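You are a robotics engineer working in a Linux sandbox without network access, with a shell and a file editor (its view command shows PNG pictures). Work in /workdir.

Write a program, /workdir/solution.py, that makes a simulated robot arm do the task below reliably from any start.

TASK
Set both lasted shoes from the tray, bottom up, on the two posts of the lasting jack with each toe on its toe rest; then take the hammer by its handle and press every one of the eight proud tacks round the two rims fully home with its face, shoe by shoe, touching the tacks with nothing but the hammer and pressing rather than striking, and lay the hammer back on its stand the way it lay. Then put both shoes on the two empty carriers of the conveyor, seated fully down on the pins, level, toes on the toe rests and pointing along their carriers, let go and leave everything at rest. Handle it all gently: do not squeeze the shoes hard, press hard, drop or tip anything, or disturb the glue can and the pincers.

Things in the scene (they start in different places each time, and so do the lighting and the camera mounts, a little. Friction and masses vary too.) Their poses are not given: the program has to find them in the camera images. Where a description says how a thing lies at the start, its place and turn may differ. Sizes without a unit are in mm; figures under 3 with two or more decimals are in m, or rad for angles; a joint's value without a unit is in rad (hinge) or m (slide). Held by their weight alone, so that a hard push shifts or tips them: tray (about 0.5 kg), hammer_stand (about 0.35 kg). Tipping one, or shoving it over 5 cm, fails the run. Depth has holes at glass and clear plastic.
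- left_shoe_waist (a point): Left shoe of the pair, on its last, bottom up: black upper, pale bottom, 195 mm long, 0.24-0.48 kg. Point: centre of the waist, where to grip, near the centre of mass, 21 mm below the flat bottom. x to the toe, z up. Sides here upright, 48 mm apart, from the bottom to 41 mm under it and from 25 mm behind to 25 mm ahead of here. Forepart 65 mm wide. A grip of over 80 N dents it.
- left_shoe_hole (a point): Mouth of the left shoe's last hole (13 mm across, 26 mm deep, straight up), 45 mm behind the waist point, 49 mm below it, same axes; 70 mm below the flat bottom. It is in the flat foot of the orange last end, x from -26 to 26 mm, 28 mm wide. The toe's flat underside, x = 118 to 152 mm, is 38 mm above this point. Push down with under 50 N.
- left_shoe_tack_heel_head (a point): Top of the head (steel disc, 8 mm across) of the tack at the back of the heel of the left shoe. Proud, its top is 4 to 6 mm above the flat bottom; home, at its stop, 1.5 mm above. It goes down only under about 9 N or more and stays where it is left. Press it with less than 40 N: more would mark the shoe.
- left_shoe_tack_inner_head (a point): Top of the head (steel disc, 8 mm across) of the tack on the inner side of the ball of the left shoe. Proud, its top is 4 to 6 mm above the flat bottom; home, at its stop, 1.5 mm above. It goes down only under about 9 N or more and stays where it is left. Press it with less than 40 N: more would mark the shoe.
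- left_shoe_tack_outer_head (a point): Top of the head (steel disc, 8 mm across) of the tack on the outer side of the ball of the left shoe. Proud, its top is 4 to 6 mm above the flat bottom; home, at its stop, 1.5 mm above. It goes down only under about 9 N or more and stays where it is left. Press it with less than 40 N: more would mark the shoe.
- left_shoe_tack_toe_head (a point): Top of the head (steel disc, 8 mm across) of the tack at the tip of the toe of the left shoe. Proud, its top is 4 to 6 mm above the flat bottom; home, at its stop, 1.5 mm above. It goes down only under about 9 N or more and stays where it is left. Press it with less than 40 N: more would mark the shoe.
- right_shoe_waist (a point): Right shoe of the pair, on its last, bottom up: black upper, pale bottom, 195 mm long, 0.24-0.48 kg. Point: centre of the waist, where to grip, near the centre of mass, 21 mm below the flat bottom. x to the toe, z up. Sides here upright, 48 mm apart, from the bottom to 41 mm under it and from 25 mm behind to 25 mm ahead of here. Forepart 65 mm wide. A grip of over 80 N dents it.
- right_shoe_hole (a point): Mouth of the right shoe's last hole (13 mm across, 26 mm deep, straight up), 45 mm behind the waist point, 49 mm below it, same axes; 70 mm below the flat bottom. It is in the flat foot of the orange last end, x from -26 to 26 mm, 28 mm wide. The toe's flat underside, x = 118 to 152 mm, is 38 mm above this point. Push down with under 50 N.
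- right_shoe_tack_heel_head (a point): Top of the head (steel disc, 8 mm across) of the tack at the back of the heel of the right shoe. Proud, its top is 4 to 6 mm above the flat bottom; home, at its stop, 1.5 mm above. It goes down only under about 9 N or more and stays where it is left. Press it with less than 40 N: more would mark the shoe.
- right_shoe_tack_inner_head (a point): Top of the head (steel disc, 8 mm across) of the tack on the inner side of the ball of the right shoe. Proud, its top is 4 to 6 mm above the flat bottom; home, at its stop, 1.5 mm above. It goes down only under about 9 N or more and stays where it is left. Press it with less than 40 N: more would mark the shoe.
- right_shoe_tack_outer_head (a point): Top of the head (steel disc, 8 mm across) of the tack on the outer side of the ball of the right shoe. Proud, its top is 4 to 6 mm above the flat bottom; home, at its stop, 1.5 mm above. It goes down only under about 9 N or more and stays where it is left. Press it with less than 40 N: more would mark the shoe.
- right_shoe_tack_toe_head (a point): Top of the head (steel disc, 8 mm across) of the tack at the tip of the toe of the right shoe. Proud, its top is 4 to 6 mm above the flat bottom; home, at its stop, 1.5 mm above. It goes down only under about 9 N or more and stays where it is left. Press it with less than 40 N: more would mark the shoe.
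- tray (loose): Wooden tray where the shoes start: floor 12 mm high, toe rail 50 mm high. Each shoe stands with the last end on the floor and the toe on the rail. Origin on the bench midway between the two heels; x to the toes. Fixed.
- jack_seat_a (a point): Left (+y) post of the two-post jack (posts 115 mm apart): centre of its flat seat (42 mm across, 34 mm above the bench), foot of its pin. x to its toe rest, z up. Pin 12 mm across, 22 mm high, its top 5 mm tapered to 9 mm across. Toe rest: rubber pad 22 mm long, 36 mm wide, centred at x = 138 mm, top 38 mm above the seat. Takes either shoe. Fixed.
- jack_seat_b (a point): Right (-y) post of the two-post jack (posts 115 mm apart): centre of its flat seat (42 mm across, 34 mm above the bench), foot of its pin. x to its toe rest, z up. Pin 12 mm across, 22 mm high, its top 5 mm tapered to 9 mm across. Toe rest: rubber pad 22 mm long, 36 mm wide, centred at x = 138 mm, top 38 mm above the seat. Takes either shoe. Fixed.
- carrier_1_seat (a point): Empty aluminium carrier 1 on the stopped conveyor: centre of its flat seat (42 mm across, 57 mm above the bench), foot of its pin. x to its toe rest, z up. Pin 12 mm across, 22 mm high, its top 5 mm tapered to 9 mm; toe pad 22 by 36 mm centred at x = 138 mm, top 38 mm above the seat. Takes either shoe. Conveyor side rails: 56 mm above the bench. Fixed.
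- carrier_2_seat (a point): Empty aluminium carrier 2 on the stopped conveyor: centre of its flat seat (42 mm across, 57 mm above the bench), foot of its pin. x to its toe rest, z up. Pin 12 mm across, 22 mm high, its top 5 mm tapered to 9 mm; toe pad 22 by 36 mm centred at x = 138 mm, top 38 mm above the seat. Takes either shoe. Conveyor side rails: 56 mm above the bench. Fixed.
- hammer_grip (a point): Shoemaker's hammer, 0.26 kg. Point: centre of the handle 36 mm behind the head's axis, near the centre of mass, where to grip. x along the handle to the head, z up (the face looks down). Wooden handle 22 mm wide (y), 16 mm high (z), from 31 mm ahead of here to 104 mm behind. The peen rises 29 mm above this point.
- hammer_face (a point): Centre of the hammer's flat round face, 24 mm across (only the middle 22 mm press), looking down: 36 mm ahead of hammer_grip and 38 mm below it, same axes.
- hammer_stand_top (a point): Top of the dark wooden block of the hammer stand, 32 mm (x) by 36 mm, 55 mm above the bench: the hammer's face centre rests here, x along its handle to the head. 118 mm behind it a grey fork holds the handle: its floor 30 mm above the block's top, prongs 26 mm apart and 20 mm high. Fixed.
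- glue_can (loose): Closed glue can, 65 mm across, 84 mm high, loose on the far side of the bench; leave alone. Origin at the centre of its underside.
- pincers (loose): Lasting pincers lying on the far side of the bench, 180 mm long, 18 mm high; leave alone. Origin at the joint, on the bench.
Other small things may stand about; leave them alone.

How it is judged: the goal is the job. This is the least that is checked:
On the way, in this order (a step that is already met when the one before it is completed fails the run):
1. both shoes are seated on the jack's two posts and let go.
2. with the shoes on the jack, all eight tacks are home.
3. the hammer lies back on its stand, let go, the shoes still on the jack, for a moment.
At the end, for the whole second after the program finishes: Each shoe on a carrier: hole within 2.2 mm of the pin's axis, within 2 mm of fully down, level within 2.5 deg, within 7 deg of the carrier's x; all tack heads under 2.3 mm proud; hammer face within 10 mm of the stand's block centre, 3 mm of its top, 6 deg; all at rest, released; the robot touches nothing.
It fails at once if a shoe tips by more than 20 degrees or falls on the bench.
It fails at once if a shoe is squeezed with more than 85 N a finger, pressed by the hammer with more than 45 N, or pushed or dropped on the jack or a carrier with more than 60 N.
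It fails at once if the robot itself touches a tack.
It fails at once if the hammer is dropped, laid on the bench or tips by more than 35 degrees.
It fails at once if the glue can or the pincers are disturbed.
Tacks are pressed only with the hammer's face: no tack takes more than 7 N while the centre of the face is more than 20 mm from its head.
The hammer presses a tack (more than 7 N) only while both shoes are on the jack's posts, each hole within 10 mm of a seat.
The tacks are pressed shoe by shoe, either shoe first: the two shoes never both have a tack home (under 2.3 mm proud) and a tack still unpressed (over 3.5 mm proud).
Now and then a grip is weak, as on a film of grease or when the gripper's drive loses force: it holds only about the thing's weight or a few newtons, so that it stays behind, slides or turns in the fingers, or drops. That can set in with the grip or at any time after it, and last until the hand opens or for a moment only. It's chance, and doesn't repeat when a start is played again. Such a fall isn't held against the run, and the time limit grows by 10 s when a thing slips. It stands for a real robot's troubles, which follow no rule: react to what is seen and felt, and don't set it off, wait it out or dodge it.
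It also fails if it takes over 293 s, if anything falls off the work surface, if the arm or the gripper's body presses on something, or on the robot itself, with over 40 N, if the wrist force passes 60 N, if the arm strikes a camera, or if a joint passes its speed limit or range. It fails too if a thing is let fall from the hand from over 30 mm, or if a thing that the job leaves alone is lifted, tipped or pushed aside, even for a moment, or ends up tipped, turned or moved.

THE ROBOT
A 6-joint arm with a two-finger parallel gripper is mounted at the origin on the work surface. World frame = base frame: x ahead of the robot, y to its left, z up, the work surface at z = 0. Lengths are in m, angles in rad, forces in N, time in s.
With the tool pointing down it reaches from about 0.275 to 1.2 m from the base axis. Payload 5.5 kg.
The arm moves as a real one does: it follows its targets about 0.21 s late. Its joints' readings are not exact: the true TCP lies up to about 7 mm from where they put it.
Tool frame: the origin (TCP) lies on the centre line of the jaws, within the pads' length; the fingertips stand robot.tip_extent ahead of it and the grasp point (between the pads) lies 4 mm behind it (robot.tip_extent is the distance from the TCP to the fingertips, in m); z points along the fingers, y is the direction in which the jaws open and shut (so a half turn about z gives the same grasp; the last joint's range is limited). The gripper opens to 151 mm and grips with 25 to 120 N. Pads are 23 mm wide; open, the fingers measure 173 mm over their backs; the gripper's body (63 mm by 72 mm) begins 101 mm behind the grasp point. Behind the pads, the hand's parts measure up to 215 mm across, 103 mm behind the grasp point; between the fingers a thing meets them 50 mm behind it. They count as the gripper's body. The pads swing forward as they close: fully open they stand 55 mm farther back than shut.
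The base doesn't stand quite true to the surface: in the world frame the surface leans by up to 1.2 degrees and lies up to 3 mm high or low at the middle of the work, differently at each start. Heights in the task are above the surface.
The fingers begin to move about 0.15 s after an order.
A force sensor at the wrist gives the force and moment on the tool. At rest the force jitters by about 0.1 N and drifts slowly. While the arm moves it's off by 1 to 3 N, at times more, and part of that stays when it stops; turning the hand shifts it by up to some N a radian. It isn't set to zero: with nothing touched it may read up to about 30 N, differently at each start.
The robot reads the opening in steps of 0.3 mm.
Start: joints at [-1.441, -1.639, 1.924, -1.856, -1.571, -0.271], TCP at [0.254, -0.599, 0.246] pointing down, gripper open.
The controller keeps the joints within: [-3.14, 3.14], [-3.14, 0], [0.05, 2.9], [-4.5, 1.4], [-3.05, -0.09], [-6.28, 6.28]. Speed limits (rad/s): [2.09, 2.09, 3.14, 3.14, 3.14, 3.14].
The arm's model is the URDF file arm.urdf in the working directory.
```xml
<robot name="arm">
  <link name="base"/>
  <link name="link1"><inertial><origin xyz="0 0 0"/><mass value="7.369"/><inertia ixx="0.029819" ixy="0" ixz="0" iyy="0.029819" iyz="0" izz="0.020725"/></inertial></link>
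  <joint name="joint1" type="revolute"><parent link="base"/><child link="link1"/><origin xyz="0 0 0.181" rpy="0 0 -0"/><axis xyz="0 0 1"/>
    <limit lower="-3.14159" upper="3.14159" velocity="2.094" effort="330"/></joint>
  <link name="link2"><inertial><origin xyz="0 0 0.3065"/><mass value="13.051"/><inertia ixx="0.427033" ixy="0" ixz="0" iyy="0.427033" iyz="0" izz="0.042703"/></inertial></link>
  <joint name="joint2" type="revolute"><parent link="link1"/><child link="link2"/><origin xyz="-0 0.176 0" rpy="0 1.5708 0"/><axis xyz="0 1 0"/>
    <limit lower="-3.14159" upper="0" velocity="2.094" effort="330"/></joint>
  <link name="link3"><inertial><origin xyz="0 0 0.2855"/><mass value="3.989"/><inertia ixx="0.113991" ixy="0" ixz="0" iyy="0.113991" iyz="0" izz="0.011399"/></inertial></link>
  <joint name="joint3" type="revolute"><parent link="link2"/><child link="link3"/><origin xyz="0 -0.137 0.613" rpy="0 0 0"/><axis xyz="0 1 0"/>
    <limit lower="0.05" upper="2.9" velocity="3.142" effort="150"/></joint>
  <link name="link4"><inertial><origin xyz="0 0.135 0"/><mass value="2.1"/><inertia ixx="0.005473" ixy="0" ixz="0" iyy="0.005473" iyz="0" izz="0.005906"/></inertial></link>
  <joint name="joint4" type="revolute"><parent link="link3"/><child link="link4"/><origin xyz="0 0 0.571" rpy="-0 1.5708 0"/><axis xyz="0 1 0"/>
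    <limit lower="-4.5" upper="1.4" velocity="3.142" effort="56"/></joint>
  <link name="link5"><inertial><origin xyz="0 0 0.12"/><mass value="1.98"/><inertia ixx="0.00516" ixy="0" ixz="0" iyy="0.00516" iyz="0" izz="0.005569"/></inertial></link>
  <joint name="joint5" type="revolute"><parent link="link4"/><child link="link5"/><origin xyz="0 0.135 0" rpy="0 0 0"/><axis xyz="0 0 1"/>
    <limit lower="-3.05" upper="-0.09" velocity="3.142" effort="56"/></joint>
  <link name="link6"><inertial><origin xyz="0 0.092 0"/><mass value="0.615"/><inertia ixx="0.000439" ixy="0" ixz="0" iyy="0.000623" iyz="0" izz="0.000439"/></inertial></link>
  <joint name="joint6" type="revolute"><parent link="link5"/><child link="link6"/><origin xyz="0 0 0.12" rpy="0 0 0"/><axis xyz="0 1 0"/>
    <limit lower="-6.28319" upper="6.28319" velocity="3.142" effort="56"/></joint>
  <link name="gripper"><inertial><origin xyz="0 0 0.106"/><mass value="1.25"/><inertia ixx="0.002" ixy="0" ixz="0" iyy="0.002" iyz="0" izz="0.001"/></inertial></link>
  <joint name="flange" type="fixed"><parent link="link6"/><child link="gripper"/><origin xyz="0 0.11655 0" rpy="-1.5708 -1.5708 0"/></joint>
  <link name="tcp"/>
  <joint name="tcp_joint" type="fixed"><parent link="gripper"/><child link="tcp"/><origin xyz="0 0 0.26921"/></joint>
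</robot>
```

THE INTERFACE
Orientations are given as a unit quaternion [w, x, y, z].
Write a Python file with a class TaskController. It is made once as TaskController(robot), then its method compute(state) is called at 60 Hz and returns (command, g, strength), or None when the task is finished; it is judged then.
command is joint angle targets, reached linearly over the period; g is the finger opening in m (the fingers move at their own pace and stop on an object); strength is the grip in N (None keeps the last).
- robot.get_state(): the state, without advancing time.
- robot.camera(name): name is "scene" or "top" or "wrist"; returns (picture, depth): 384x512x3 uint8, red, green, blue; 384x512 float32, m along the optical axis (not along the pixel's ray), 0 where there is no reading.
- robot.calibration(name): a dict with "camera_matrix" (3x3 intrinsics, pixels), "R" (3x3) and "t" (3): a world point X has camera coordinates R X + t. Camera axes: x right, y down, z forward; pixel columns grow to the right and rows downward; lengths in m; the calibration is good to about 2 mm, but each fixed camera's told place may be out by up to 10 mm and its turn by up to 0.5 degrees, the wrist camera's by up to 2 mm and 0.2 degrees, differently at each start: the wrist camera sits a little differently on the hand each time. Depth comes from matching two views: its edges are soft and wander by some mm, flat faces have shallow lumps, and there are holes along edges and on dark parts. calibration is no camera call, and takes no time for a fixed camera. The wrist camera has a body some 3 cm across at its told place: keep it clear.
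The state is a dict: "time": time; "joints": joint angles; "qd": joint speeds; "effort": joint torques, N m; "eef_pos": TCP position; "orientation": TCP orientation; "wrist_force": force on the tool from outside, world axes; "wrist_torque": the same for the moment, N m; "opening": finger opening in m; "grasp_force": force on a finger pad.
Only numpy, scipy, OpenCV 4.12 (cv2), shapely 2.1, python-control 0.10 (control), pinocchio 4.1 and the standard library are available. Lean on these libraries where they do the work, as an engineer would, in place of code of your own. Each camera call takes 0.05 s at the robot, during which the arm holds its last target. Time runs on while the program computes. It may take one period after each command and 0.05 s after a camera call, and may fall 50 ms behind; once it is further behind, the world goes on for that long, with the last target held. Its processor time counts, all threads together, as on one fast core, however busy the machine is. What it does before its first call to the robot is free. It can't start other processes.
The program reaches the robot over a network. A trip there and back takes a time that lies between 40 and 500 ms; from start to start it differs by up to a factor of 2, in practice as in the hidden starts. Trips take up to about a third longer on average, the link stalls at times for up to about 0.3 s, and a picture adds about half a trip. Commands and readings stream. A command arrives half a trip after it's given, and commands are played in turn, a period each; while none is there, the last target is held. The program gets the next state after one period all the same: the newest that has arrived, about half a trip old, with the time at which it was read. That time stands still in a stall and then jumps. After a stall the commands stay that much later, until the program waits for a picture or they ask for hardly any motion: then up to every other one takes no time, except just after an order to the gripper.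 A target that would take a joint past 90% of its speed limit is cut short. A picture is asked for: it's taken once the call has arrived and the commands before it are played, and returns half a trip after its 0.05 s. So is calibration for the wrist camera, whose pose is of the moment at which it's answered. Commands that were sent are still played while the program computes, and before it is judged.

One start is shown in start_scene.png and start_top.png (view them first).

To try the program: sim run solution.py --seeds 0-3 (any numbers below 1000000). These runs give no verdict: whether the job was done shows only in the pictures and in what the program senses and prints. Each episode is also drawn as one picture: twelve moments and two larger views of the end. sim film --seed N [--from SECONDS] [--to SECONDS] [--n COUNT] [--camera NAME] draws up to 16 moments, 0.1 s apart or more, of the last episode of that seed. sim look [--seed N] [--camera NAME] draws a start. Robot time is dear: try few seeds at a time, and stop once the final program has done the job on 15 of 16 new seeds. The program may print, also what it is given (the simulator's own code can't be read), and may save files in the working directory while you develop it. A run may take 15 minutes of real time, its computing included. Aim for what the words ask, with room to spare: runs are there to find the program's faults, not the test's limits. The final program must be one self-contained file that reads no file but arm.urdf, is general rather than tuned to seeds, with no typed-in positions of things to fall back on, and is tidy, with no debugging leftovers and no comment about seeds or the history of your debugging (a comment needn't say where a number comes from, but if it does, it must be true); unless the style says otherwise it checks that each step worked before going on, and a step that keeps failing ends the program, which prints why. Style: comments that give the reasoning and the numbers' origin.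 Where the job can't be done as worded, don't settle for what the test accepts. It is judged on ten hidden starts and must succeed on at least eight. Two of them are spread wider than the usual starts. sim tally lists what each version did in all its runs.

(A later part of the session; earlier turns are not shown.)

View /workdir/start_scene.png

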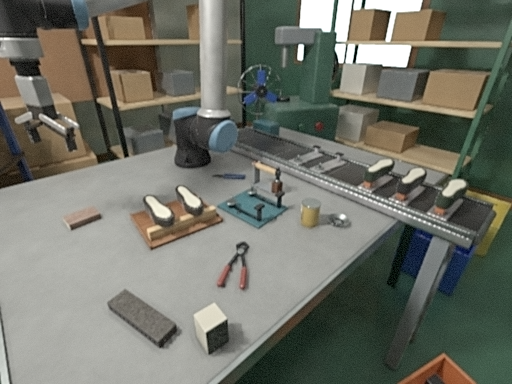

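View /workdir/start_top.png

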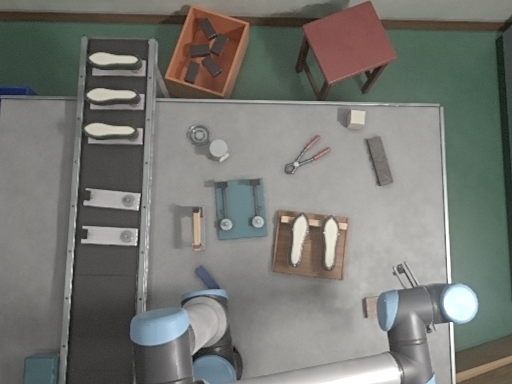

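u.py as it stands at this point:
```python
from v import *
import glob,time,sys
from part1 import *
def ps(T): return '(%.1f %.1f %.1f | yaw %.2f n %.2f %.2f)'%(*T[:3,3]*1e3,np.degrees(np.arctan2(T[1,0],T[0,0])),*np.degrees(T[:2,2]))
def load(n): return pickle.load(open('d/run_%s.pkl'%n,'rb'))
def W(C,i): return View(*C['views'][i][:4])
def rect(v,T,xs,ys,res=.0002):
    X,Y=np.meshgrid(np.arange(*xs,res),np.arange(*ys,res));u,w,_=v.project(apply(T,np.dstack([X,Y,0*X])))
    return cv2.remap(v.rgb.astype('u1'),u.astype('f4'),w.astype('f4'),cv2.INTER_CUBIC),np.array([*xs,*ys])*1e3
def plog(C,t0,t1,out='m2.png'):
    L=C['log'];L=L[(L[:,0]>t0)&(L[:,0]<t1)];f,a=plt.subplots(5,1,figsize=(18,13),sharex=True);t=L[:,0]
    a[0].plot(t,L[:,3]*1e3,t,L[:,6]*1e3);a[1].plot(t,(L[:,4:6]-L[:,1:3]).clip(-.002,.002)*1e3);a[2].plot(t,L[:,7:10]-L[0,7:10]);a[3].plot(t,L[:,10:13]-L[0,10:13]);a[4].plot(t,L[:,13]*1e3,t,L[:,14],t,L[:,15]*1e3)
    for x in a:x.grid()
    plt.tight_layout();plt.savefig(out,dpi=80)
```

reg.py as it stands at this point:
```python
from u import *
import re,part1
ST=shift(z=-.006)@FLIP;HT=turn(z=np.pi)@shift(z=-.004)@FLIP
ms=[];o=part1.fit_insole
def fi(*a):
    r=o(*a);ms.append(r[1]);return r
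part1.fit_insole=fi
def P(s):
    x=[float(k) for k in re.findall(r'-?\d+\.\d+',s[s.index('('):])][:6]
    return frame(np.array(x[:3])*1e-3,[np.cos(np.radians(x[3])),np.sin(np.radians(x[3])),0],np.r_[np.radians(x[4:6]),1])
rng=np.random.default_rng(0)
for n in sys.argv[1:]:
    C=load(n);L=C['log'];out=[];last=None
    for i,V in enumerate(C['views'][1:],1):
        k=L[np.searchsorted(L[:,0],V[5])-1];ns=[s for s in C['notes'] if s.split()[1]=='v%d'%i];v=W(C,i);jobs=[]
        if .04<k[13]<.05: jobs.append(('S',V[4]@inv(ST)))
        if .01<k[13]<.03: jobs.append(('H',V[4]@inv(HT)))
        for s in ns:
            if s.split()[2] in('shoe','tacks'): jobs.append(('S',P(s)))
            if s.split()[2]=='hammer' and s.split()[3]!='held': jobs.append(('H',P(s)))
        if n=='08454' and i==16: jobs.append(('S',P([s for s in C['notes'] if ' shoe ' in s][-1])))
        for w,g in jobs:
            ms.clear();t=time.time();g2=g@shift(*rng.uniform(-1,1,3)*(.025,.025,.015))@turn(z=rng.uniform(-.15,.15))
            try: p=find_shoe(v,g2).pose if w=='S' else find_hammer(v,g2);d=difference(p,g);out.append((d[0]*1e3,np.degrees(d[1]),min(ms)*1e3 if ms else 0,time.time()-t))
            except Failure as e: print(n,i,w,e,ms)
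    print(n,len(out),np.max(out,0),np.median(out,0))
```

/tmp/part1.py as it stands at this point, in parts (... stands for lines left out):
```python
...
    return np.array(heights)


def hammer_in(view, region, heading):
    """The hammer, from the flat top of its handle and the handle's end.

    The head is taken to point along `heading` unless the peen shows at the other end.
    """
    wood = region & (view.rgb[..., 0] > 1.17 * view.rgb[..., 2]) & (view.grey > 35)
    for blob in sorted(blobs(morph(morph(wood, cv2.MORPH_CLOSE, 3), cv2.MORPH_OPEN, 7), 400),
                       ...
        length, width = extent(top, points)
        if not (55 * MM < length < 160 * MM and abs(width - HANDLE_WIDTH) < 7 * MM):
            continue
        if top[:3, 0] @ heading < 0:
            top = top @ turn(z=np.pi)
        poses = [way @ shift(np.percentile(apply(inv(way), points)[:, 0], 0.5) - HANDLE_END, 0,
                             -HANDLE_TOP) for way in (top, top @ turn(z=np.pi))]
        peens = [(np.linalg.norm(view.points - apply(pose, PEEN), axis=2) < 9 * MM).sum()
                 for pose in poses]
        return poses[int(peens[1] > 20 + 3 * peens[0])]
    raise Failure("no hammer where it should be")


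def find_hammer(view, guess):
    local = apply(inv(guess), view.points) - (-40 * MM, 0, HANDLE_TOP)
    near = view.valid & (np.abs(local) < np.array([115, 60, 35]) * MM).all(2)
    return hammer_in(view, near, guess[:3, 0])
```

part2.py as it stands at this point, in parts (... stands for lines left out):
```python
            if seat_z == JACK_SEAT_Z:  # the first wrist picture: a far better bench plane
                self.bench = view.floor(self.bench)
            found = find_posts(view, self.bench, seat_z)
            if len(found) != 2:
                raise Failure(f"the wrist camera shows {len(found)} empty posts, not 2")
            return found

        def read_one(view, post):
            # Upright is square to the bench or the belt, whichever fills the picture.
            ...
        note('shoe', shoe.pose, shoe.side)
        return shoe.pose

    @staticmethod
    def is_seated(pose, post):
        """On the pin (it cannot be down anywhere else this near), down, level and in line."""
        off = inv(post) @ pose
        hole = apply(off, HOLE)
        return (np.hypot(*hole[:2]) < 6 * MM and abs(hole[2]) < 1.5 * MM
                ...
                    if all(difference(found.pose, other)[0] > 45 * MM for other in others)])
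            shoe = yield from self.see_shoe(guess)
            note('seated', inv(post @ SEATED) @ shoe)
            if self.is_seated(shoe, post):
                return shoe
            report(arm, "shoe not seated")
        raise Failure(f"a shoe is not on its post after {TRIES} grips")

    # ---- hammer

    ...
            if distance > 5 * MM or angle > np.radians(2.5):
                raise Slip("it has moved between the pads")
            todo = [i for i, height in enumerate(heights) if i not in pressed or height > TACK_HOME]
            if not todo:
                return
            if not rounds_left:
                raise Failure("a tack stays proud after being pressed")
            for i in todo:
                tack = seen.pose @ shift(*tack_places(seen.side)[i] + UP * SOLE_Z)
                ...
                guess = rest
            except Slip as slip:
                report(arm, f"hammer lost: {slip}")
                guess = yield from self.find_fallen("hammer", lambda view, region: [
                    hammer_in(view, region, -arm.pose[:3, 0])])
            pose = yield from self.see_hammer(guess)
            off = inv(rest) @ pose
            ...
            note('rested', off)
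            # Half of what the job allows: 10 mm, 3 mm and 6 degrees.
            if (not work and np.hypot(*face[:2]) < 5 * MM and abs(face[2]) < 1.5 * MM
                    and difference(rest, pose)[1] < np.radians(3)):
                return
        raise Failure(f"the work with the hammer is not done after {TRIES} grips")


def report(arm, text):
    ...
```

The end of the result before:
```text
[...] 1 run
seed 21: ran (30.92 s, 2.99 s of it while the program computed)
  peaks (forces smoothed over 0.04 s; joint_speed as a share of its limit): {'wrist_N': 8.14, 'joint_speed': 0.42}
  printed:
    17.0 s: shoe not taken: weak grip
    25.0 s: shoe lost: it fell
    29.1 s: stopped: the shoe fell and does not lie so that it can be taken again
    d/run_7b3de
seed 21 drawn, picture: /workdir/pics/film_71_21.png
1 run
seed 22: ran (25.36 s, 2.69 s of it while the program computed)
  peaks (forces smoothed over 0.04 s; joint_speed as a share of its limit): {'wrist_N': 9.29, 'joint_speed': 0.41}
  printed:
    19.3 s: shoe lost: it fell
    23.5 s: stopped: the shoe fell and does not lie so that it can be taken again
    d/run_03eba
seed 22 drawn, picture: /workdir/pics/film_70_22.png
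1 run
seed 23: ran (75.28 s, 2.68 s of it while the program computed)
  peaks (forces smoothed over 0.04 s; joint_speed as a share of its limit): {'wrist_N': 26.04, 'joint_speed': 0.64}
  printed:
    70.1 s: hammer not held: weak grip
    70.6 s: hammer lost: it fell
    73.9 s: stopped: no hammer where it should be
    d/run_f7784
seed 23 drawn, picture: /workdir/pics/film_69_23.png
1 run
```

```bash
cd /workdir; python - <<'E'
from u import *
I=[load('63228')['views'][6][0],load('7b3de')['views'][-1][0],load('03eba')['views'][-1][0],load('f7784')['views'][-1][0]]
cv2.imwrite('m.png',cv2.resize(np.vstack([np.hstack(I[:2]),np.hstack(I[2:])])[...,::-1],None,fx=1.4,fy=1.4))
E
tail -n 22 d/run_63228.txt | head -12; tail -n 5 d/run_f7784.txt
```

View /workdir/m.png

```text
17.3 v5 REPORT shoe lost: it fell
22.5 v7 shoe (434.4 -303.6 69.0 | yaw -27.63 n -0.92 0.80) -1
22.5 v7 seated (-118.5 -313.2 -21.4 | yaw -31.97 n 0.04 0.17)
22.5 v7 REPORT shoe not seated
25.7 v7 grip 0.0468 55.4520 [-1.18  1.04  6.35]
26.8 v8 held (-0.3 0.1 -0.3 | yaw -0.24 n 0.05 0.27) [ 0.23 -0.09 -2.46]
29.7 v9 held (-0.3 0.2 -0.3 | yaw -0.27 n 0.00 -0.13)
36.1 v9 in [ 0.43 -0.18 -0.09]
37.2 v9 down (0, 0) [-0.12  0.04 -1.  ] [-2.12  0.26  6.05]
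37.5 v10 held (-0.3 0.1 -0.3 | yaw -0.26 n 0.05 0.22)
40.1 v11 shoe (528.6 18.2 88.1 | yaw 4.49 n -0.95 0.88) -1
40.1 v11 seated (0.1 0.3 -0.2 | yaw 0.15 n 0.01 0.25)
67.9 v16 met 4.0000 8.8322
68.9 v16 press True -0.3305 [-4.34 -0.39 20.6 ]
70.1 v16 REPORT hammer not held: weak grip
70.6 v16 REPORT hammer lost: it fell
73.9 v19 REPORT stopped: no hammer where it should be
```

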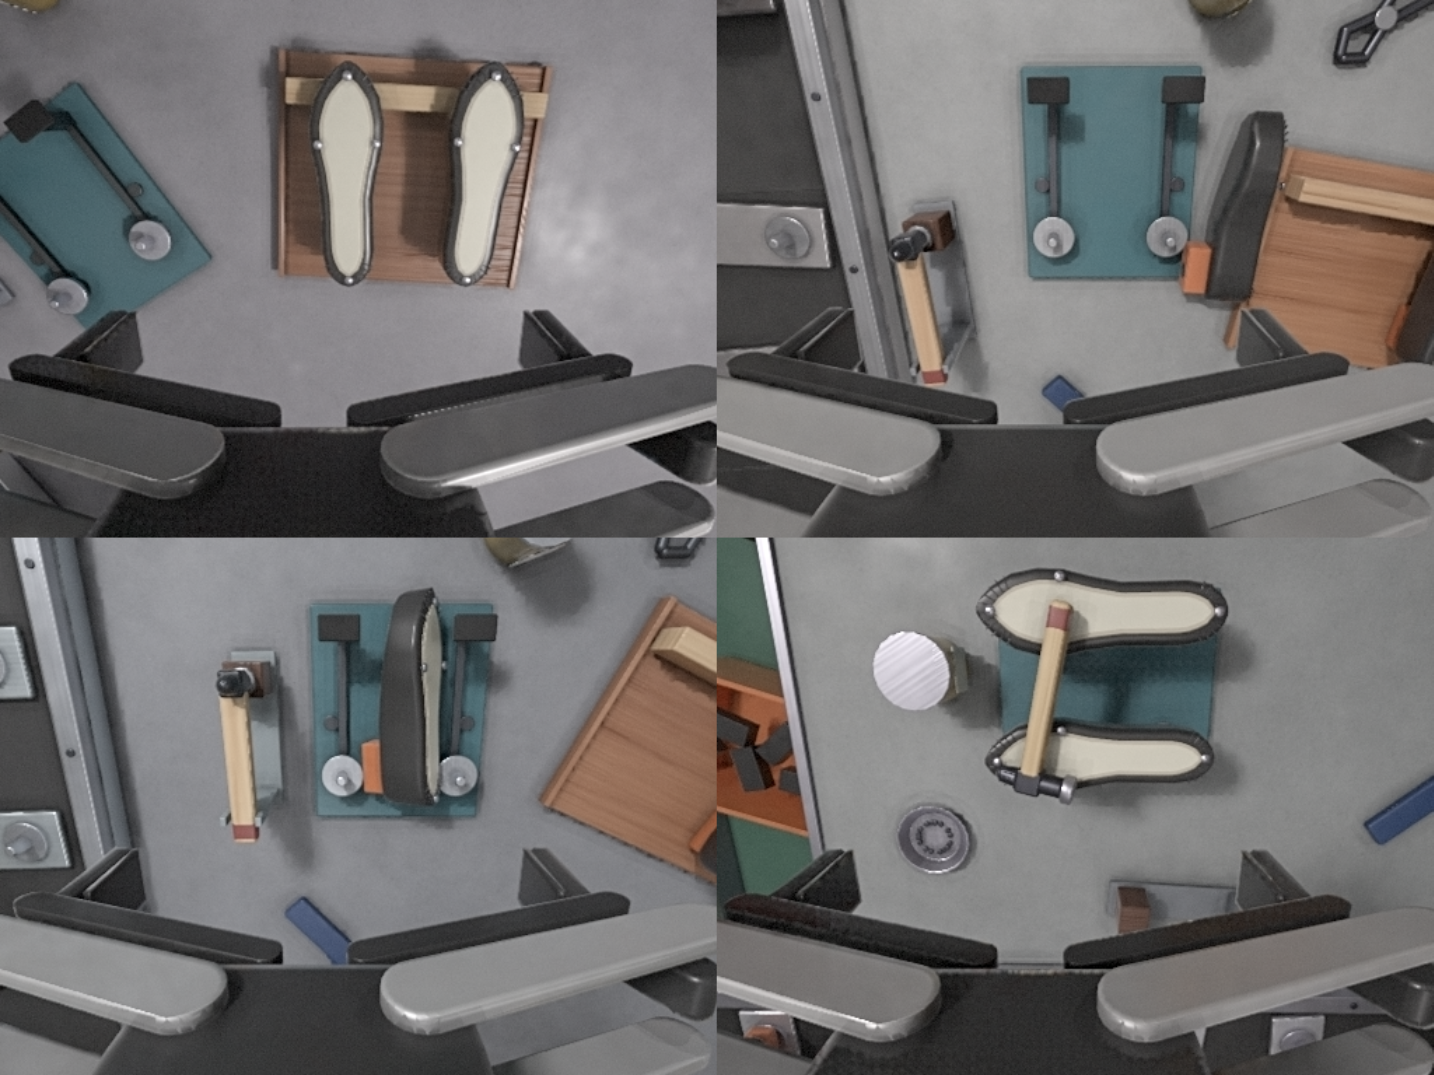

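```bash
cd /workdir; python - <<'E'
s=open('part1.py').read()
s=s.replace('''def hammer_in(view, region, heading):
    """The hammer, from the flat top of its handle and the handle's end.

    The head is taken to point along `heading` unless the peen shows at the other end.
    """''','''def hammers_in(view, region, heading=None):
    """What may be the hammer, likeliest first, from its handle's flat top and end.

    The head is at the end where the peen stands up. If none shows (the hand can hide it), the
    head points along `heading`; without that either, the hammer may lie on its side: no pose.
    """
    hammers = []''')
s=s.replace("        if top[:3, 0] @ heading < 0:\n            top = top","        if heading is not None and top[:3, 0] @ heading < 0:\n            top = top")
s=s.replace('''        return poses[int(peens[1] > 20 + 3 * peens[0])]
    raise Failure("no hammer where it should be")
''','''        if peens[1] > 20 + 3 * peens[0]:
            hammers.append(poses[1])
        elif peens[0] > 20 or heading is not None:
            hammers.append(poses[0])
    return hammers
''')
s=s.replace('''    return hammer_in(view, near, guess[:3, 0])
''','''    hammers = hammers_in(view, near, guess[:3, 0])
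    if not hammers:
        raise Failure("no hammer where it should be")
    return hammers[0]
''')
open('part1.py','w').write(s)
s=open('part2.py').read()
s=s.replace('''self.find_fallen("hammer", lambda view, region: [
                    hammer_in(view, region, -arm.pose[:3, 0])])''','''self.find_fallen("hammer", hammers_in)''')
s=s.replace('''            if len(found) != 2:
                raise Failure(f"the wrist camera shows {len(found)} empty posts, not 2")
            return found
''','''            if len(found) < 2:
                raise Failure(f"the wrist camera shows {len(found)} empty posts, not 2")
            return sorted(found, key=lambda post: difference(post @ shift(PAD_X / 2), centre))[:2]
''')
s=s.replace('''            if self.is_seated(shoe, post):
                return shoe
            report(arm, "shoe not seated")
''','''            if self.is_seated(shoe, post):
                report(arm, "shoe seated and let go")
                return shoe
            report(arm, "shoe not seated")
''')
s=s.replace('''            if not todo:
                return
''','''            if not todo:
                report(arm, f"a shoe's tacks are home, the highest at {heights.max() / MM:.1f} mm")
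                return
''')
s=s.replace('''np.radians(3)):
                return
''','''np.radians(3)):
                report(arm, "hammer back on its stand")
                return
''')
s=s.replace('''    @staticmethod
    def is_seated(pose, post):
        """On the pin (it cannot be down anywhere else this near), down, level and in line."""
''','''    @staticmethod
    def is_seated(pose, post):
        """Fully down, level and in line. So near the pin it can only be down if it is on it."""
''')
open('part2.py','w').write(s)
E
cat part1.py part2.py | grep -v "^ *note(" > solution.py; python -m pyflakes solution.py 2>/dev/null; awk 'length>100' solution.py; python reg.py 53377 303ec; cat solution.py
```

```text
53377 32 [1.8256 0.5201 0.177  0.2288] [1.4632 0.1932 0.1197 0.1067]
303ec 33 [1.9408 0.5947 0.2022 0.223 ] [1.3477 0.1677 0.0999 0.109 ]
"""Shoe lasting cell: tray -> jack, press the tacks home with the hammer, jack -> conveyor.

The top camera is only good to some centimetres, so it just says where to look. Whatever needs
precision (a 13 mm hole over a 9 mm pin tip leaves 2 mm) is measured with the wrist camera: the
place from nearly the pose in which the arm will work there, the carried thing in the hand. The
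errors of the joint readings and of the camera's mount are then the same in both and cancel.

Poses are 4x4 matrices in the frame of the joint readings. Figures are from the task description
unless they are marked as measured.
"""
from collections import deque
from dataclasses import dataclass

import cv2
import numpy as np
import pinocchio as pin
from scipy import ndimage
from scipy.optimize import least_squares

MM = 1e-3
DT = 1 / 60

# Shoe frame: origin at the waist point, x to the toe, z up through the flat bottom ("sole").
SOLE_Z = 21.9 * MM  # described as 21 mm; the camera sees a seated shoe's sole 0.9 mm higher
HOLE = np.array([-45, 0, -49]) * MM
SHOE_WIDTH = 48 * MM
# Edge of the pale insole: x, half width, offset of the centre line. Measured in close wrist
# pictures and tied to the hole by looking at shoes seated on a pin. The offsets, and the tacks'
# y, are mirrored for the other shoe of the pair.
INSOLE = np.array([
    (-67, 0.0, 0.5), (-65.5, 3.1, 0.5), (-63.5, 5.7, 0.4), (-60.5, 8.7, 0.4), (-56.5, 10.5, 0.4),
    (-50.5, 12.7, 0.3), (-42.5, 14.4, 0.4), (-31.5, 14.6, 0.2), (-16.5, 14.6, 0.1),
    (3.5, 14.5, -0.3), (11.5, 15.4, -0.2), (21.5, 16.9, 0.1), (31.5, 18.5, 0.2), (41.5, 20.8, 0.3),
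    (51.5, 22.4, 0.4), (61.5, 22.9, 0.6), (69.5, 22.6, 0.8), (77.5, 20.8, 1.2), (85.5, 18.3, 1.4),
    (91.5, 14.9, 1.9), (96.5, 11.1, 2.0), (99.5, 8.6, 2.1), (101.5, 6.4, 2.2), (105.5, 0.0, 2.5),
]) * MM
# Where on the rim each tack is (measured likewise), in pressing order.
TACKS = {"heel": (-70, 0.6), "inner": (52.2, 25.5), "toe": (105.5, 2.5), "outer": (51.8, -23.7)}

# Post frame (jack and carriers alike): origin at the foot of the pin, x to the toe rest.
JACK_SEAT_Z, CARRIER_SEAT_Z = 34 * MM, 57 * MM
SEAT_RADIUS, PIN_HEIGHT, PIN_TIP_RADIUS = 21 * MM, 22 * MM, 4.5 * MM
PAD_X, PAD_Z = 138 * MM, 38 * MM
TRAY_SOLE_Z, CARRIER_SOLE_Z = (12 + 70) * MM, (57 + 70) * MM

# Hammer frame: origin at the grip point, x to the head.
FACE, PEEN = np.array([36, 0, -38]) * MM, np.array([36, 0, 29]) * MM
HANDLE_TOP, HANDLE_END, HANDLE_WIDTH = 8 * MM, -104 * MM, 22 * MM
STAND_HANDLE_Z = (55 + 38 + 8) * MM


class Failure(Exception):
    """A step did not work; the message says why."""


class Slip(Failure):
    """The thing in the hand is not held as it should be."""


# ---------------------------------------------------------------------------------- geometry

UP = np.array([0.0, 0.0, 1.0])
FLIP = np.diag([1.0, -1.0, -1.0, 1.0])  # a thing's axes (z up) -> the tool's (z down), same x


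def shift(x=0.0, y=0.0, z=0.0):
    pose = np.eye(4)
    pose[:3, 3] = x, y, z
    return pose


def turn(x=0.0, y=0.0, z=0.0):
    pose = np.eye(4)
    pose[:3, :3] = pin.exp3(np.array([x, y, z], float))
    return pose


def frame(origin, x, z):
    """Pose with exactly this z axis and its x axis as near to x as can be."""
    z = z / np.linalg.norm(z)
    y = np.cross(z, x)
    y /= np.linalg.norm(y)
    pose = np.eye(4)
    pose[:3] = np.column_stack([np.cross(y, z), y, z, origin])
    return pose


def inv(pose):
    return np.linalg.inv(pose)


def apply(pose, points):
    return np.asarray(points) @ pose[:3, :3].T + pose[:3, 3]


def difference(a, b):
    """Distance and angle between two poses."""
    return (np.linalg.norm(a[:3, 3] - b[:3, 3]),
            np.linalg.norm(pin.log3(a[:3, :3].T @ b[:3, :3])))


def tilt(pose, normal):
    return np.arccos(np.clip(pose[:3, 2] @ normal, -1, 1))


def principal_frame(points, up=UP):
    """Frame at the points' centroid: x along their length, z normal to their plane."""
    centre = points.mean(0)
    axes = np.linalg.eigh(np.cov((points - centre).T))[1]
    return frame(centre, axes[:, 2], axes[:, 0] * np.sign(axes[:, 0] @ up))


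def settle_on(pose, points, bands):
    """Lay a pose's xy plane onto the points near it, keeping narrower bands in turn."""
    for band in bands:
        local = apply(inv(pose), points)
        local = local[np.abs(local[:, 2]) < band]
        if len(local) < 50:
            raise Failure("too few depth readings on a face that should be flat")
        a, b, c = np.linalg.lstsq(np.c_[local[:, :2], np.ones(len(local))], local[:, 2],
                                  rcond=None)[0]
        pose = pose @ frame([0, 0, c], [1.0, 0, 0], np.array([-a, -b, 1.0]))
    return pose


def blobs(mask, least):
    """The connected parts of a mask that have at least so many pixels."""
    count, labels, stats, _ = cv2.connectedComponentsWithStats(mask.astype(np.uint8))
    return [labels == i for i in range(1, count) if stats[i, cv2.CC_STAT_AREA] >= least]


def morph(mask, operation, size):
    disc = cv2.getStructuringElement(cv2.MORPH_ELLIPSE, (size, size))
    return cv2.morphologyEx(mask.astype(np.uint8), operation, disc) > 0


def extent(pose, points):
    """Length and width of a set of points along a pose's x and y."""
    return np.ptp(np.percentile(apply(inv(pose), points)[:, :2], [1, 99], axis=0), axis=0)


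# -------------------------------------------------------------------------------- perception

class View:
    """One colour and depth picture together with the pose of its camera."""

    def __init__(self, picture, depth, matrix, camera):
        self.rgb = picture.astype(np.float32)
        self.grey = self.rgb.mean(2)
        self.depth, self.valid = depth, depth > 0
        self.matrix, self.camera = matrix, camera
        rows, cols = np.indices(depth.shape)
        pixels = np.dstack([cols, rows, np.ones(depth.shape)])
        self.rays = pixels @ (camera[:3, :3] @ inv(matrix)).T
        self.points = camera[:3, 3] + self.rays * depth[..., None]

    def project(self, points):
        """Column, row and depth of world points."""
        p = apply(inv(self.camera), points) @ self.matrix.T
        return p[..., 0] / p[..., 2], p[..., 1] / p[..., 2], p[..., 2]

    def sample(self, image, points, order=1):
        """An image's values where world points appear; NaN outside the picture."""
        cols, rows, _ = self.project(points)
        return ndimage.map_coordinates(image, [rows, cols], order=order, cval=np.nan)

    def hidden(self, points):
        """Which points are outside the picture or behind something, such as a finger."""
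        nearest = ndimage.minimum_filter(np.where(self.valid, self.depth, np.inf), 7)
        return ~(self.sample(nearest, points, 0) > self.project(points)[2] - 12 * MM)

    def heights(self, plane):
        """Each pixel's height over a pose's xy plane; NaN without a reading."""
        return np.where(self.valid, (self.points - plane[:3, 3]) @ plane[:3, 2], np.nan)

    def on_plane(self, mask, plane, height=0.0):
        """Where the masked pixels' rays meet a plane: sharper than their soft depth."""
        rays, eye, normal = self.rays[mask], self.camera[:3, 3], plane[:3, 2]
        return eye + rays * (((plane[:3, 3] - eye) @ normal + height) / (rays @ normal))[:, None]

    def floor(self, rough, height=0.0, noise=1 * MM):
        """The largest flat face about so high over a rough plane, as a pose."""
        points = self.points[::3, ::3][self.valid[::3, ::3]]
        z = apply(inv(rough), points)[:, 2] - height
        counts, edges = np.histogram(z, np.arange(-30, 31, 2) * MM)
        start = rough @ shift(z=height + edges[counts.argmax()] + MM)
        return settle_on(start, points, np.array([5, 4, 3, 2, 2]) * noise)


@dataclass
class Layout:
    """Rough poses from the top camera."""
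    bench: np.ndarray
    shoes: list
    finished: list  # the shoes that are on the conveyor already
    jack: np.ndarray
    hammer: np.ndarray
    carriers: list


def empty_carriers(view, bench, height):
    """Centres of the two plates (190 by 60 mm, measured) that stand out most from the belt.

    A plate is a bar at the seats' height with darker belt along both its sides. Shoes are too
    high for that, the conveyor's rails too narrow, and glare on the belt too broad.
    """
    cell = 5 * MM
    x, y = np.meshgrid(*2 * [np.arange(-1.2, 1.2, cell)])  # the arm's reach
    grid = apply(bench, np.dstack([x, y, 0 * x + CARRIER_SEAT_Z]))
    light, z = np.log(view.sample(view.grey, grid) + 10), view.sample(height, grid, 0) / MM
    plate = np.where((z > 32) & (z < 78), light, 0).astype(np.float32)
    belt = np.where((z > 22) & (z < 72), light, np.log(265)).astype(np.float32)
    u, v = np.meshgrid(*2 * [np.arange(-18, 19) * cell / MM])
    angles = np.radians(np.arange(0, 180, 6))
    scores = []
    for angle in angles:
        along, side = u * np.cos(angle) + v * np.sin(angle), v * np.cos(angle) - u * np.sin(angle)
        bars = [(np.abs(along) < 70) & (np.abs(side - at) < half)
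                for at, half in ((0, 24), (44, 7), (-44, 7))]
        middle, left, right = (cv2.filter2D(image, -1, bar / bar.sum())
                               for image, bar in zip((plate, belt, belt), bars))
        scores.append(middle - np.maximum(left, right))
    scores = np.array(scores)
    carriers = []
    while len(carriers) < 2 and scores.max() > 0.25:  # plates measure 0.5 to 1
        k, row, col = np.unravel_index(scores.argmax(), scores.shape)
        pose = bench @ shift(x[row, col], y[row, col], CARRIER_SEAT_Z) @ turn(z=angles[k])
        scores[:, (np.abs(apply(inv(pose), grid)[..., :2]) < (200 * MM, 60 * MM)).all(2)] = 0
        # The toe rest makes one end the higher. The wrist camera settles it for good.
        ends = [np.nanmax(view.sample(height, apply(pose, [(sign * at * MM, 0, 0)
                                                           for at in range(50, 106, 4)])))
                for sign in (1, -1)]
        carriers.append(pose @ turn(z=np.pi * (ends[1] > ends[0])))
    return carriers


def survey(view):
    """Find everything in the top picture by height, colour and size."""
    bench = view.floor(np.eye(4), noise=6 * MM)  # this camera's depth has lumps of about 8 mm
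    height = cv2.medianBlur(np.nan_to_num(view.heights(bench), nan=-1).astype(np.float32), 3)
    cast = np.median(view.rgb[np.abs(height) < 8 * MM], axis=0)  # the bench itself is grey
    red, green, blue = np.moveaxis(cv2.blur(view.rgb, (2, 2)) * cast.mean() / cast, 2, 0)

    def shapes(mask, z, lengths, widths):
        for blob in blobs(mask, 60):
            points = view.on_plane(blob, bench, z)
            pose = principal_frame(points)
            length, width = extent(pose, points) / MM
            if lengths[0] < length < lengths[1] and widths[0] < width < widths[1]:
                yield pose, apply(inv(pose), points), blob

    def facing(pose, sign):
        return pose if sign > 0 else pose @ turn(z=np.pi)

    def between(low, high):
        return (height > low * MM) & (height < high * MM)

    def expect(things, count, name):
        if len(things) != count:
            raise Failure(f"the top camera shows {len(things)} {name}, not {count}")
        return things

    def shoes(z):
        """Pale insoles at a height. The wider half is the forepart, and an insole's centroid
        lies about 27 mm ahead of the waist."""
        found = []
        for region in blobs(between(z / MM - 22, z / MM + 22), 300):
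            pale = region & (view.grey > 0.7 * np.percentile(view.grey[region], 85))
            for pose, local, _ in shapes(morph(pale, cv2.MORPH_OPEN, 5), z, (130, 205), (28, 65)):
                toe = local[local[:, 0] > 0, 1].std() - local[local[:, 0] < 0, 1].std()
                found.append(facing(pose, toe) @ shift(-27 * MM, 0, -SOLE_Z))
        return found

    # The jack: a teal plate about 200 mm square (measured) with the pale seats at its rear.
    teal = (green > 1.1 * red) & (blue > 1.12 * red) & between(-20, 45)
    jacks = []
    for pose, local, blob in shapes(morph(teal, cv2.MORPH_CLOSE, 9), 0.0, (150, 280), (130, 260)):
        plate = np.zeros(blob.shape, np.uint8)
        cv2.fillConvexPoly(plate, cv2.convexHull(cv2.findNonZero(blob.astype(np.uint8))), 1)
        plate = morph(plate, cv2.MORPH_ERODE, 5)
        seats = plate & (red > np.percentile(red[plate], 95))
        rear = view.on_plane(seats, bench, JACK_SEAT_Z).mean(0)
        angle = np.radians(cv2.minAreaRect((local[:, :2] / MM).astype(np.float32))[2])
        sides = [pose @ turn(z=angle + k * np.pi / 2) for k in range(4)]
        jacks.append(min(sides, key=lambda side: apply(inv(side), rear)[0]) @ shift(z=JACK_SEAT_Z))

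    # The hammer: a narrow wooden bar 101 mm up whose darker end is the head.
    hammers = []
    for pose, local, blob in shapes(between(72, 135), STAND_HANDLE_Z, (105, 185), (8, 42)):
        if np.median((red / (blue + 1))[blob]) > 1.15:
            ends = [red[blob][s * local[:, 0] > 50 * MM].mean() for s in (-1, 1)]
            hammers.append(facing(pose, ends[0] - ends[1]) @ shift(28 * MM, 0, -HANDLE_TOP))

    return Layout(bench, expect(shoes(TRAY_SOLE_Z), 2, "shoes on the tray"),
                  shoes(CARRIER_SOLE_Z), expect(jacks, 1, "jacks")[0],
                  expect(hammers, 1, "hammers")[0],
                  expect(empty_carriers(view, bench, height), 2, "empty carriers"))


def find_posts(view, bench, seat_z):
    """Poses of all empty posts in a wrist picture: a pin with a toe pad 138 mm from it."""
    height = view.heights(bench) - seat_z

    def centres(level, band, sizes):
        for blob in blobs(morph(np.abs(height - level) < band, cv2.MORPH_OPEN, 3), 12):
            points = view.on_plane(blob, bench, seat_z + np.median(height[blob]))
            if sizes[0] < max(extent(principal_frame(points), points)) < sizes[1]:
                yield points.mean(0)

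    pads = list(centres(PAD_Z, 7 * MM, (26 * MM, 46 * MM)))
    posts = []
    for tip in centres(PIN_HEIGHT - 2 * MM, 8 * MM, (5 * MM, 22 * MM)):
        for pad in pads:
            post = frame(tip, pad - tip, bench[:3, 2])
            if abs(apply(inv(post), pad)[0] - PAD_X) < 8 * MM:
                posts.append(post @ shift(z=apply(inv(post), pad)[2] - PAD_Z))
    return posts


def refine_post(view, post):
    """A post's exact pose: height from the seat's depth, centre from edges in the colours."""
    local = apply(inv(post), view.points[view.valid])
    radius = np.hypot(local[:, 0], local[:, 1])
    seat = local[(radius > 11 * MM) & (radius < 17 * MM) & (np.abs(local[:, 2]) < 5 * MM), 2]
    if len(seat) < 50:
        raise Failure("a post's seat is not to be seen")
    post = post @ shift(z=np.median(seat))

    # Slide the two circles, the seat's rim and the pin's tip, to where the brightness changes
    # most across them. The root keeps a short, strong edge (a shadow, a glint) from deciding.
< truncated lines 333-827 >
...rom self.arm.fingers(WIDE_OPEN)

    # ---- gripping

    def in_hand(self, grip):
        """Where the camera should see a thing that is held well, in the tool frame."""
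        return shift(0, self.sideways or 0.0, grip.sink) @ inv(grip.tool)

    def take(self, pose, grip, find):
        """Grip a thing and lift it 10 mm; return its pose in the hand.

        A weak grip shows as lost pad force, or in the picture as the thing lagging or turning.
        The thing is then still on or just over its support: it is set down and let go.
        """
        arm = self.arm
        grasp = pose @ grip.tool @ shift(y=-(self.sideways or 0.0))
        arm.opening = grip.width + FINGER_ROOM
        yield from arm.move(arm.wound_back(grasp @ shift(z=-55 * MM)))
        yield from arm.fingers(grip.width + FINGER_ROOM)
        yield from arm.move(grasp, 0.08)
        yield from arm.tare()
        yield from arm.grip(grip.width, grip.strength)
        try:
            expected = self.in_hand(grip)
            yield from watch(arm.move(self.raised(grasp, 10 * MM), 0.02), arm.weak, "weak grip")
            seen = yield from watch(arm.see(lambda view: find(view, arm.pose @ expected)),
                                    arm.weak, "weak grip")
            held = inv(arm.pose) @ seen
            off = inv(expected) @ held
            # Sound grips measure within 0.5 mm and 0.7 degrees.
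            if abs(off[2, 3]) > 1.5 * MM or tilt(off, UP) > np.radians(1.5):
                raise Slip("it moved between the pads when lifted")
            return held
        except Failure:
            if self.height(arm.goal) > self.height(grasp) + MM:
                yield from arm.feel(grasp, 3, 1.2 * MM)
            yield from self.let_go(grip)
            raise

    def let_go(self, grip):
        yield from self.arm.fingers(grip.width + FINGER_ROOM)
        yield from self.arm.move(self.arm.goal @ shift(z=-50 * MM), 0.1)

    def find_fallen(self, name, find):
        """Look for what has just left the hand; find(view, region) gives the likely poses."""
        arm = self.arm
        place = self.level(arm.pose @ FLIP)
        place = self.raised(place, 50 * MM - self.height(place))
        # Open before rising: the fingers must not drag at something that hangs half out of them.
        yield from arm.fingers(SHOE_WIDTH + FINGER_ROOM)
        yield from self.overlook(place)

        def read(view):
            local = apply(inv(place), view.points)
            region = view.valid & (np.linalg.norm(local[..., :2], axis=2) < 0.2) & (
                np.abs(local[..., 2] - 35 * MM) < 70 * MM)
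            poses = [pose for pose in find(view, region)
                     if tilt(pose, self.bench[:3, 2]) < np.radians(40)]
            if not poses:
                raise Failure(f"the {name} fell and does not lie so that it can be taken again")
            return min(poses, key=lambda pose: difference(pose, place))

        return (yield from arm.see(read))

    # ---- shoes

    def measure_posts(self, guesses, seat_z):
        """Find two posts in one picture, then measure each from where its shoe will be held."""
        arm = self.arm

        def read_both(view):
            if seat_z == JACK_SEAT_Z:  # the first wrist picture: a far better bench plane
                self.bench = view.floor(self.bench)
            found = find_posts(view, self.bench, seat_z)
            if len(found) < 2:
                raise Failure(f"the wrist camera shows {len(found)} empty posts, not 2")
            return sorted(found, key=lambda post: difference(post @ shift(PAD_X / 2), centre))[:2]

        def read_one(view, post):
            # Upright is square to the bench or the belt, whichever fills the picture.
            floor = view.floor(post, -seat_z if seat_z == JACK_SEAT_Z else 0.0)
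            return refine_post(view, frame(post[:3, 3], post[:3, 0], floor[:3, 2]))

        centre = guesses[0].copy()
        centre[:3, 3] = np.mean(guesses, axis=0)[:3, 3]
        yield from self.overlook(centre)
        posts = []
        for rough in (yield from arm.see(read_both)):
            yield from self.travel(self.raised(rough @ SEATED @ SHOE.tool, 30 * MM))
            posts.append((yield from arm.see(lambda view: read_one(view, rough))))
        return posts

    def see_shoe(self, guess, clear=0.0):
        """Look at a shoe from 50 mm over its sole, where all of it shows between the fingers."""
        arm = self.arm
        arm.opening = WIDE_OPEN
        yield from self.travel(self.level(guess) @ shift(0, 0, 72 * MM) @ FLIP, clear)
        yield from arm.fingers(WIDE_OPEN)
        shoe = yield from arm.see(lambda view: find_shoe(view, guess))
        return shoe.pose

    @staticmethod
    def is_seated(pose, post):
        """Fully down, level and in line. So near the pin it can only be down if it is on it."""
        off = inv(post) @ pose
        hole = apply(off, HOLE)
        return (np.hypot(*hole[:2]) < 6 * MM and abs(hole[2]) < 1.5 * MM
                and tilt(off, UP) < np.radians(1.8) and abs(off[1, 0]) < np.radians(4))

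    def put_on_post(self, post, held, clear):
        """Carry the held shoe to a post and lower its hole over the pin.

        A grip that weakens on the way is no reason to stop, as the post is the nearest safe
        place. The shoe is measured in the hand before each descent, which makes up for any slip.
        """
        arm = self.arm

        def measure():
            shoe = yield from arm.see(lambda view: find_shoe(view, arm.pose @ held))
            return inv(arm.pose) @ shoe.pose

        yield from self.go_over(self.raised(post @ SEATED @ inv(held), PIN_HEIGHT + 3 * MM), clear)
        for dx, dy in SEARCH:
            held = yield from measure()
            seat = post @ shift(dx, dy) @ SEATED @ inv(held)
            yield from self.travel(self.raised(seat, PIN_HEIGHT + 3 * MM))
            yield from arm.tare()
            # Sliding down the pin takes up to 3 N (measured); 7 N means it stands on the tip.
            if not (yield from arm.feel(self.raised(seat, 1.5 * MM), 7, 1.4 * MM)):
                yield from arm.feel(self.raised(seat, -1.5 * MM), 5, 0.6 * MM)
            held = yield from measure()
            if apply(inv(post), apply(arm.pose @ held, HOLE))[2] < 4 * MM:
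                return
            hole_z = apply(inv(post), apply(arm.goal @ held, HOLE))[2]
            yield from arm.move(self.raised(arm.goal, PIN_HEIGHT + 10 * MM - hole_z), 0.03)
        raise Failure("the shoe's hole does not find the pin")

    def move_shoe(self, guess, post, clear, others):
        """Take the shoe near `guess`, seat it on a post and let go; return its pose there.

        `others` are the poses of the remaining shoes, not to be mistaken for it should it fall.
        """
        arm = self.arm
        shoe = yield from self.see_shoe(guess, clear)
        for _ in range(TRIES):
            try:
                held = yield from self.take(shoe, SHOE, lambda *a: find_shoe(*a).pose)
            except Failure as failure:
                report(arm, f"shoe not taken: {failure}")
                shoe = yield from self.see_shoe(shoe)
                continue
            if self.sideways is None:
                self.sideways = held[1, 3]
            try:
                yield from watch(self.put_on_post(post, held, clear), arm.empty, "it fell")
                yield from self.let_go(SHOE)
                guess = post @ SEATED
            except Slip as slip:
                report(arm, f"shoe lost: {slip}")
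                guess = yield from self.find_fallen("shoe", lambda view, region: [
                    found.pose for found in shoes_in(view, region)
                    if all(difference(found.pose, other)[0] > 45 * MM for other in others)])
            shoe = yield from self.see_shoe(guess)
            if self.is_seated(shoe, post):
                report(arm, "shoe seated and let go")
                return shoe
            report(arm, "shoe not seated")
        raise Failure(f"a shoe is not on its post after {TRIES} grips")

    # ---- hammer

    def see_hammer(self, guess, clear=0.0):
        arm = self.arm
        arm.opening = 72 * MM  # wide enough not to hide the handle from a guess 30 mm out
        yield from self.travel(self.level(guess) @ shift(z=70 * MM) @ HAMMER.tool, clear)
        pose = yield from arm.see(lambda view: find_hammer(view, guess))
        return pose

    def hammer_in_hand(self, view, held):
        """The pads fix all but the hammer's slide and pitch between them; measure those."""
        nominal = self.in_hand(HAMMER)
        off = inv(self.arm.pose @ nominal) @ find_hammer(view, self.arm.pose @ held)
        return nominal @ shift(off[0, 3], 0, off[2, 3]) @ turn(y=np.arctan2(-off[2, 0], off[0, 0]))

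    def press_tack(self, flush, proud):
        """Press a tack seen `proud` over the sole; at `flush` the face would lie on the sole."""
        arm = self.arm
        # Heads stand up to 6 mm proud. Crossing at 16 mm allows for the arm cutting corners.
        yield from arm.move(self.raised(flush, 16 * MM))
        yield from arm.tare()
        # The first, quicker stretch should meet nothing, unless the hammer has slid down.
        if (yield from arm.feel(self.raised(flush, 7 * MM), 4, 2.5 * MM)):
            raise Slip("its face touches too early")
        # 2.5 mm past the head a sound grip feels the tack or its stop. If not, the hammer is
        # giving way between the pads, and going on would only turn it further. The last stretch
        # is for the shoe rocking on its pin and the arm bending (measured: up to 2.5 mm).
        home = yield from arm.feel(self.raised(flush, proud - 2.5 * MM), PRESS_FORCE, 1.2 * MM)
        if not home and arm.push > 4:
            home = yield from arm.feel(self.raised(flush, -6 * MM), PRESS_FORCE, 1.2 * MM)
        yield from arm.move(self.raised(flush, 16 * MM), 0.04)
        if not home:
            raise Slip("it gives way under the press")

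    def press_shoe(self, shoe, pressed, side):
        """Press a shoe's tacks until each has been felt at its stop and is seen to be home.

        The hammer lies across the shoe, handle to its `side`, so that one picture shows the
        hammer in the hand and all four tacks. `pressed` collects the tacks felt home.
        """
        arm = self.arm
        across = turn(z=side * np.pi / 2)
        held = self.in_hand(HAMMER)

        def read(view):
            seen = find_shoe(view, shoe)
            return self.hammer_in_hand(view, held), seen, tack_heights(view, seen)

        for rounds_left in (2, 1, 0):
            # 50 mm back, so that the fingers are clear of the shoe in the picture.
            yield from self.travel(shoe @ across @ shift(-50 * MM, 0, 80 * MM) @ FLIP,
                                   CLEAR_JACK)
            held, seen, heights = yield from arm.see(read)
            distance, angle = difference(held, self.in_hand(HAMMER))
            if distance > 5 * MM or angle > np.radians(2.5):
                raise Slip("it has moved between the pads")
            todo = [i for i, height in enumerate(heights) if i not in pressed or height > TACK_HOME]
            if not todo:
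                report(arm, f"a shoe's tacks are home, the highest at {heights.max() / MM:.1f} mm")
                return
            if not rounds_left:
                raise Failure("a tack stays proud after being pressed")
            for i in todo:
                tack = seen.pose @ shift(*tack_places(seen.side)[i] + UP * SOLE_Z)
                hammer = tack @ across @ turn(z=np.pi) @ shift(*-FACE)
                yield from self.press_tack(hammer @ inv(held), np.clip(heights[i], 0, 4 * MM))
                pressed.add(i)

    def lay_hammer(self, rest):
        """Lower the hammer onto its stand, however it has come to sit in the hand."""
        arm = self.arm
        held = self.in_hand(HAMMER)
        yield from self.go_over(rest @ inv(held), CLEAR_JACK + 10 * MM)
        held = yield from arm.see(lambda view: self.hammer_in_hand(view, held))
        down = rest @ inv(held)
        yield from self.travel(self.raised(down, 24 * MM))  # just over the fork's prongs
        yield from arm.tare()
        if not (yield from arm.feel(self.raised(down, 2 * MM), 4, 2 * MM)):
            yield from arm.feel(self.raised(down, -2 * MM), 3, 0.8 * MM)

    def press_tacks(self, guess, shoes):
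        """Take the hammer, press all tacks shoe by shoe and lay it back as it lay.

        If the grip fails meanwhile the hammer goes back on its stand and is gripped afresh.
        """
        arm = self.arm
        pose = yield from self.see_hammer(guess, CLEAR_JACK + 10 * MM)
        rest = pose = self.level(pose)
        # The handle points away from the stand and the conveyor beyond it.
        side = -np.sign(apply(inv(shoes[0]), rest[:3, 3])[1])
        work = [(shoe, set()) for shoe in shoes]
        for _ in range(TRIES):
            try:
                yield from self.take(pose, HAMMER, find_hammer)
            except Failure as failure:
                report(arm, f"hammer not taken: {failure}")
                pose = yield from self.see_hammer(pose)
                continue
            try:
                while work:
                    yield from watch(self.press_shoe(*work[0], side), arm.weak, "weak grip")
                    work.pop(0)
            except Slip as slip:
                report(arm, f"hammer not held: {slip}")
            try:
                yield from watch(self.lay_hammer(rest), arm.empty, "it fell")
                yield from self.let_go(HAMMER)
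                guess = rest
            except Slip as slip:
                report(arm, f"hammer lost: {slip}")
                guess = yield from self.find_fallen("hammer", hammers_in)
            pose = yield from self.see_hammer(guess)
            off = inv(rest) @ pose
            face = apply(off, FACE) - FACE
            # Half of what the job allows: 10 mm, 3 mm and 6 degrees.
            if (not work and np.hypot(*face[:2]) < 5 * MM and abs(face[2]) < 1.5 * MM
                    and difference(rest, pose)[1] < np.radians(3)):
                report(arm, "hammer back on its stand")
                return
        raise Failure(f"the work with the hammer is not done after {TRIES} grips")


def report(arm, text):
    print(f"{arm.state['time']:.1f} s: {text}")


class TaskController:
    def __init__(self, robot):
        self.arm = Arm(robot)
        self.steps = Job(self.arm).run()

    def compute(self, state):
        self.arm.update(state)
        try:
            next(self.steps)
        except StopIteration:
            report(self.arm, "done")
            return None
        except Failure as failure:
            report(self.arm, f"stopped: {failure}")
            return None
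        return self.arm.target, self.arm.opening, self.arm.strength
```

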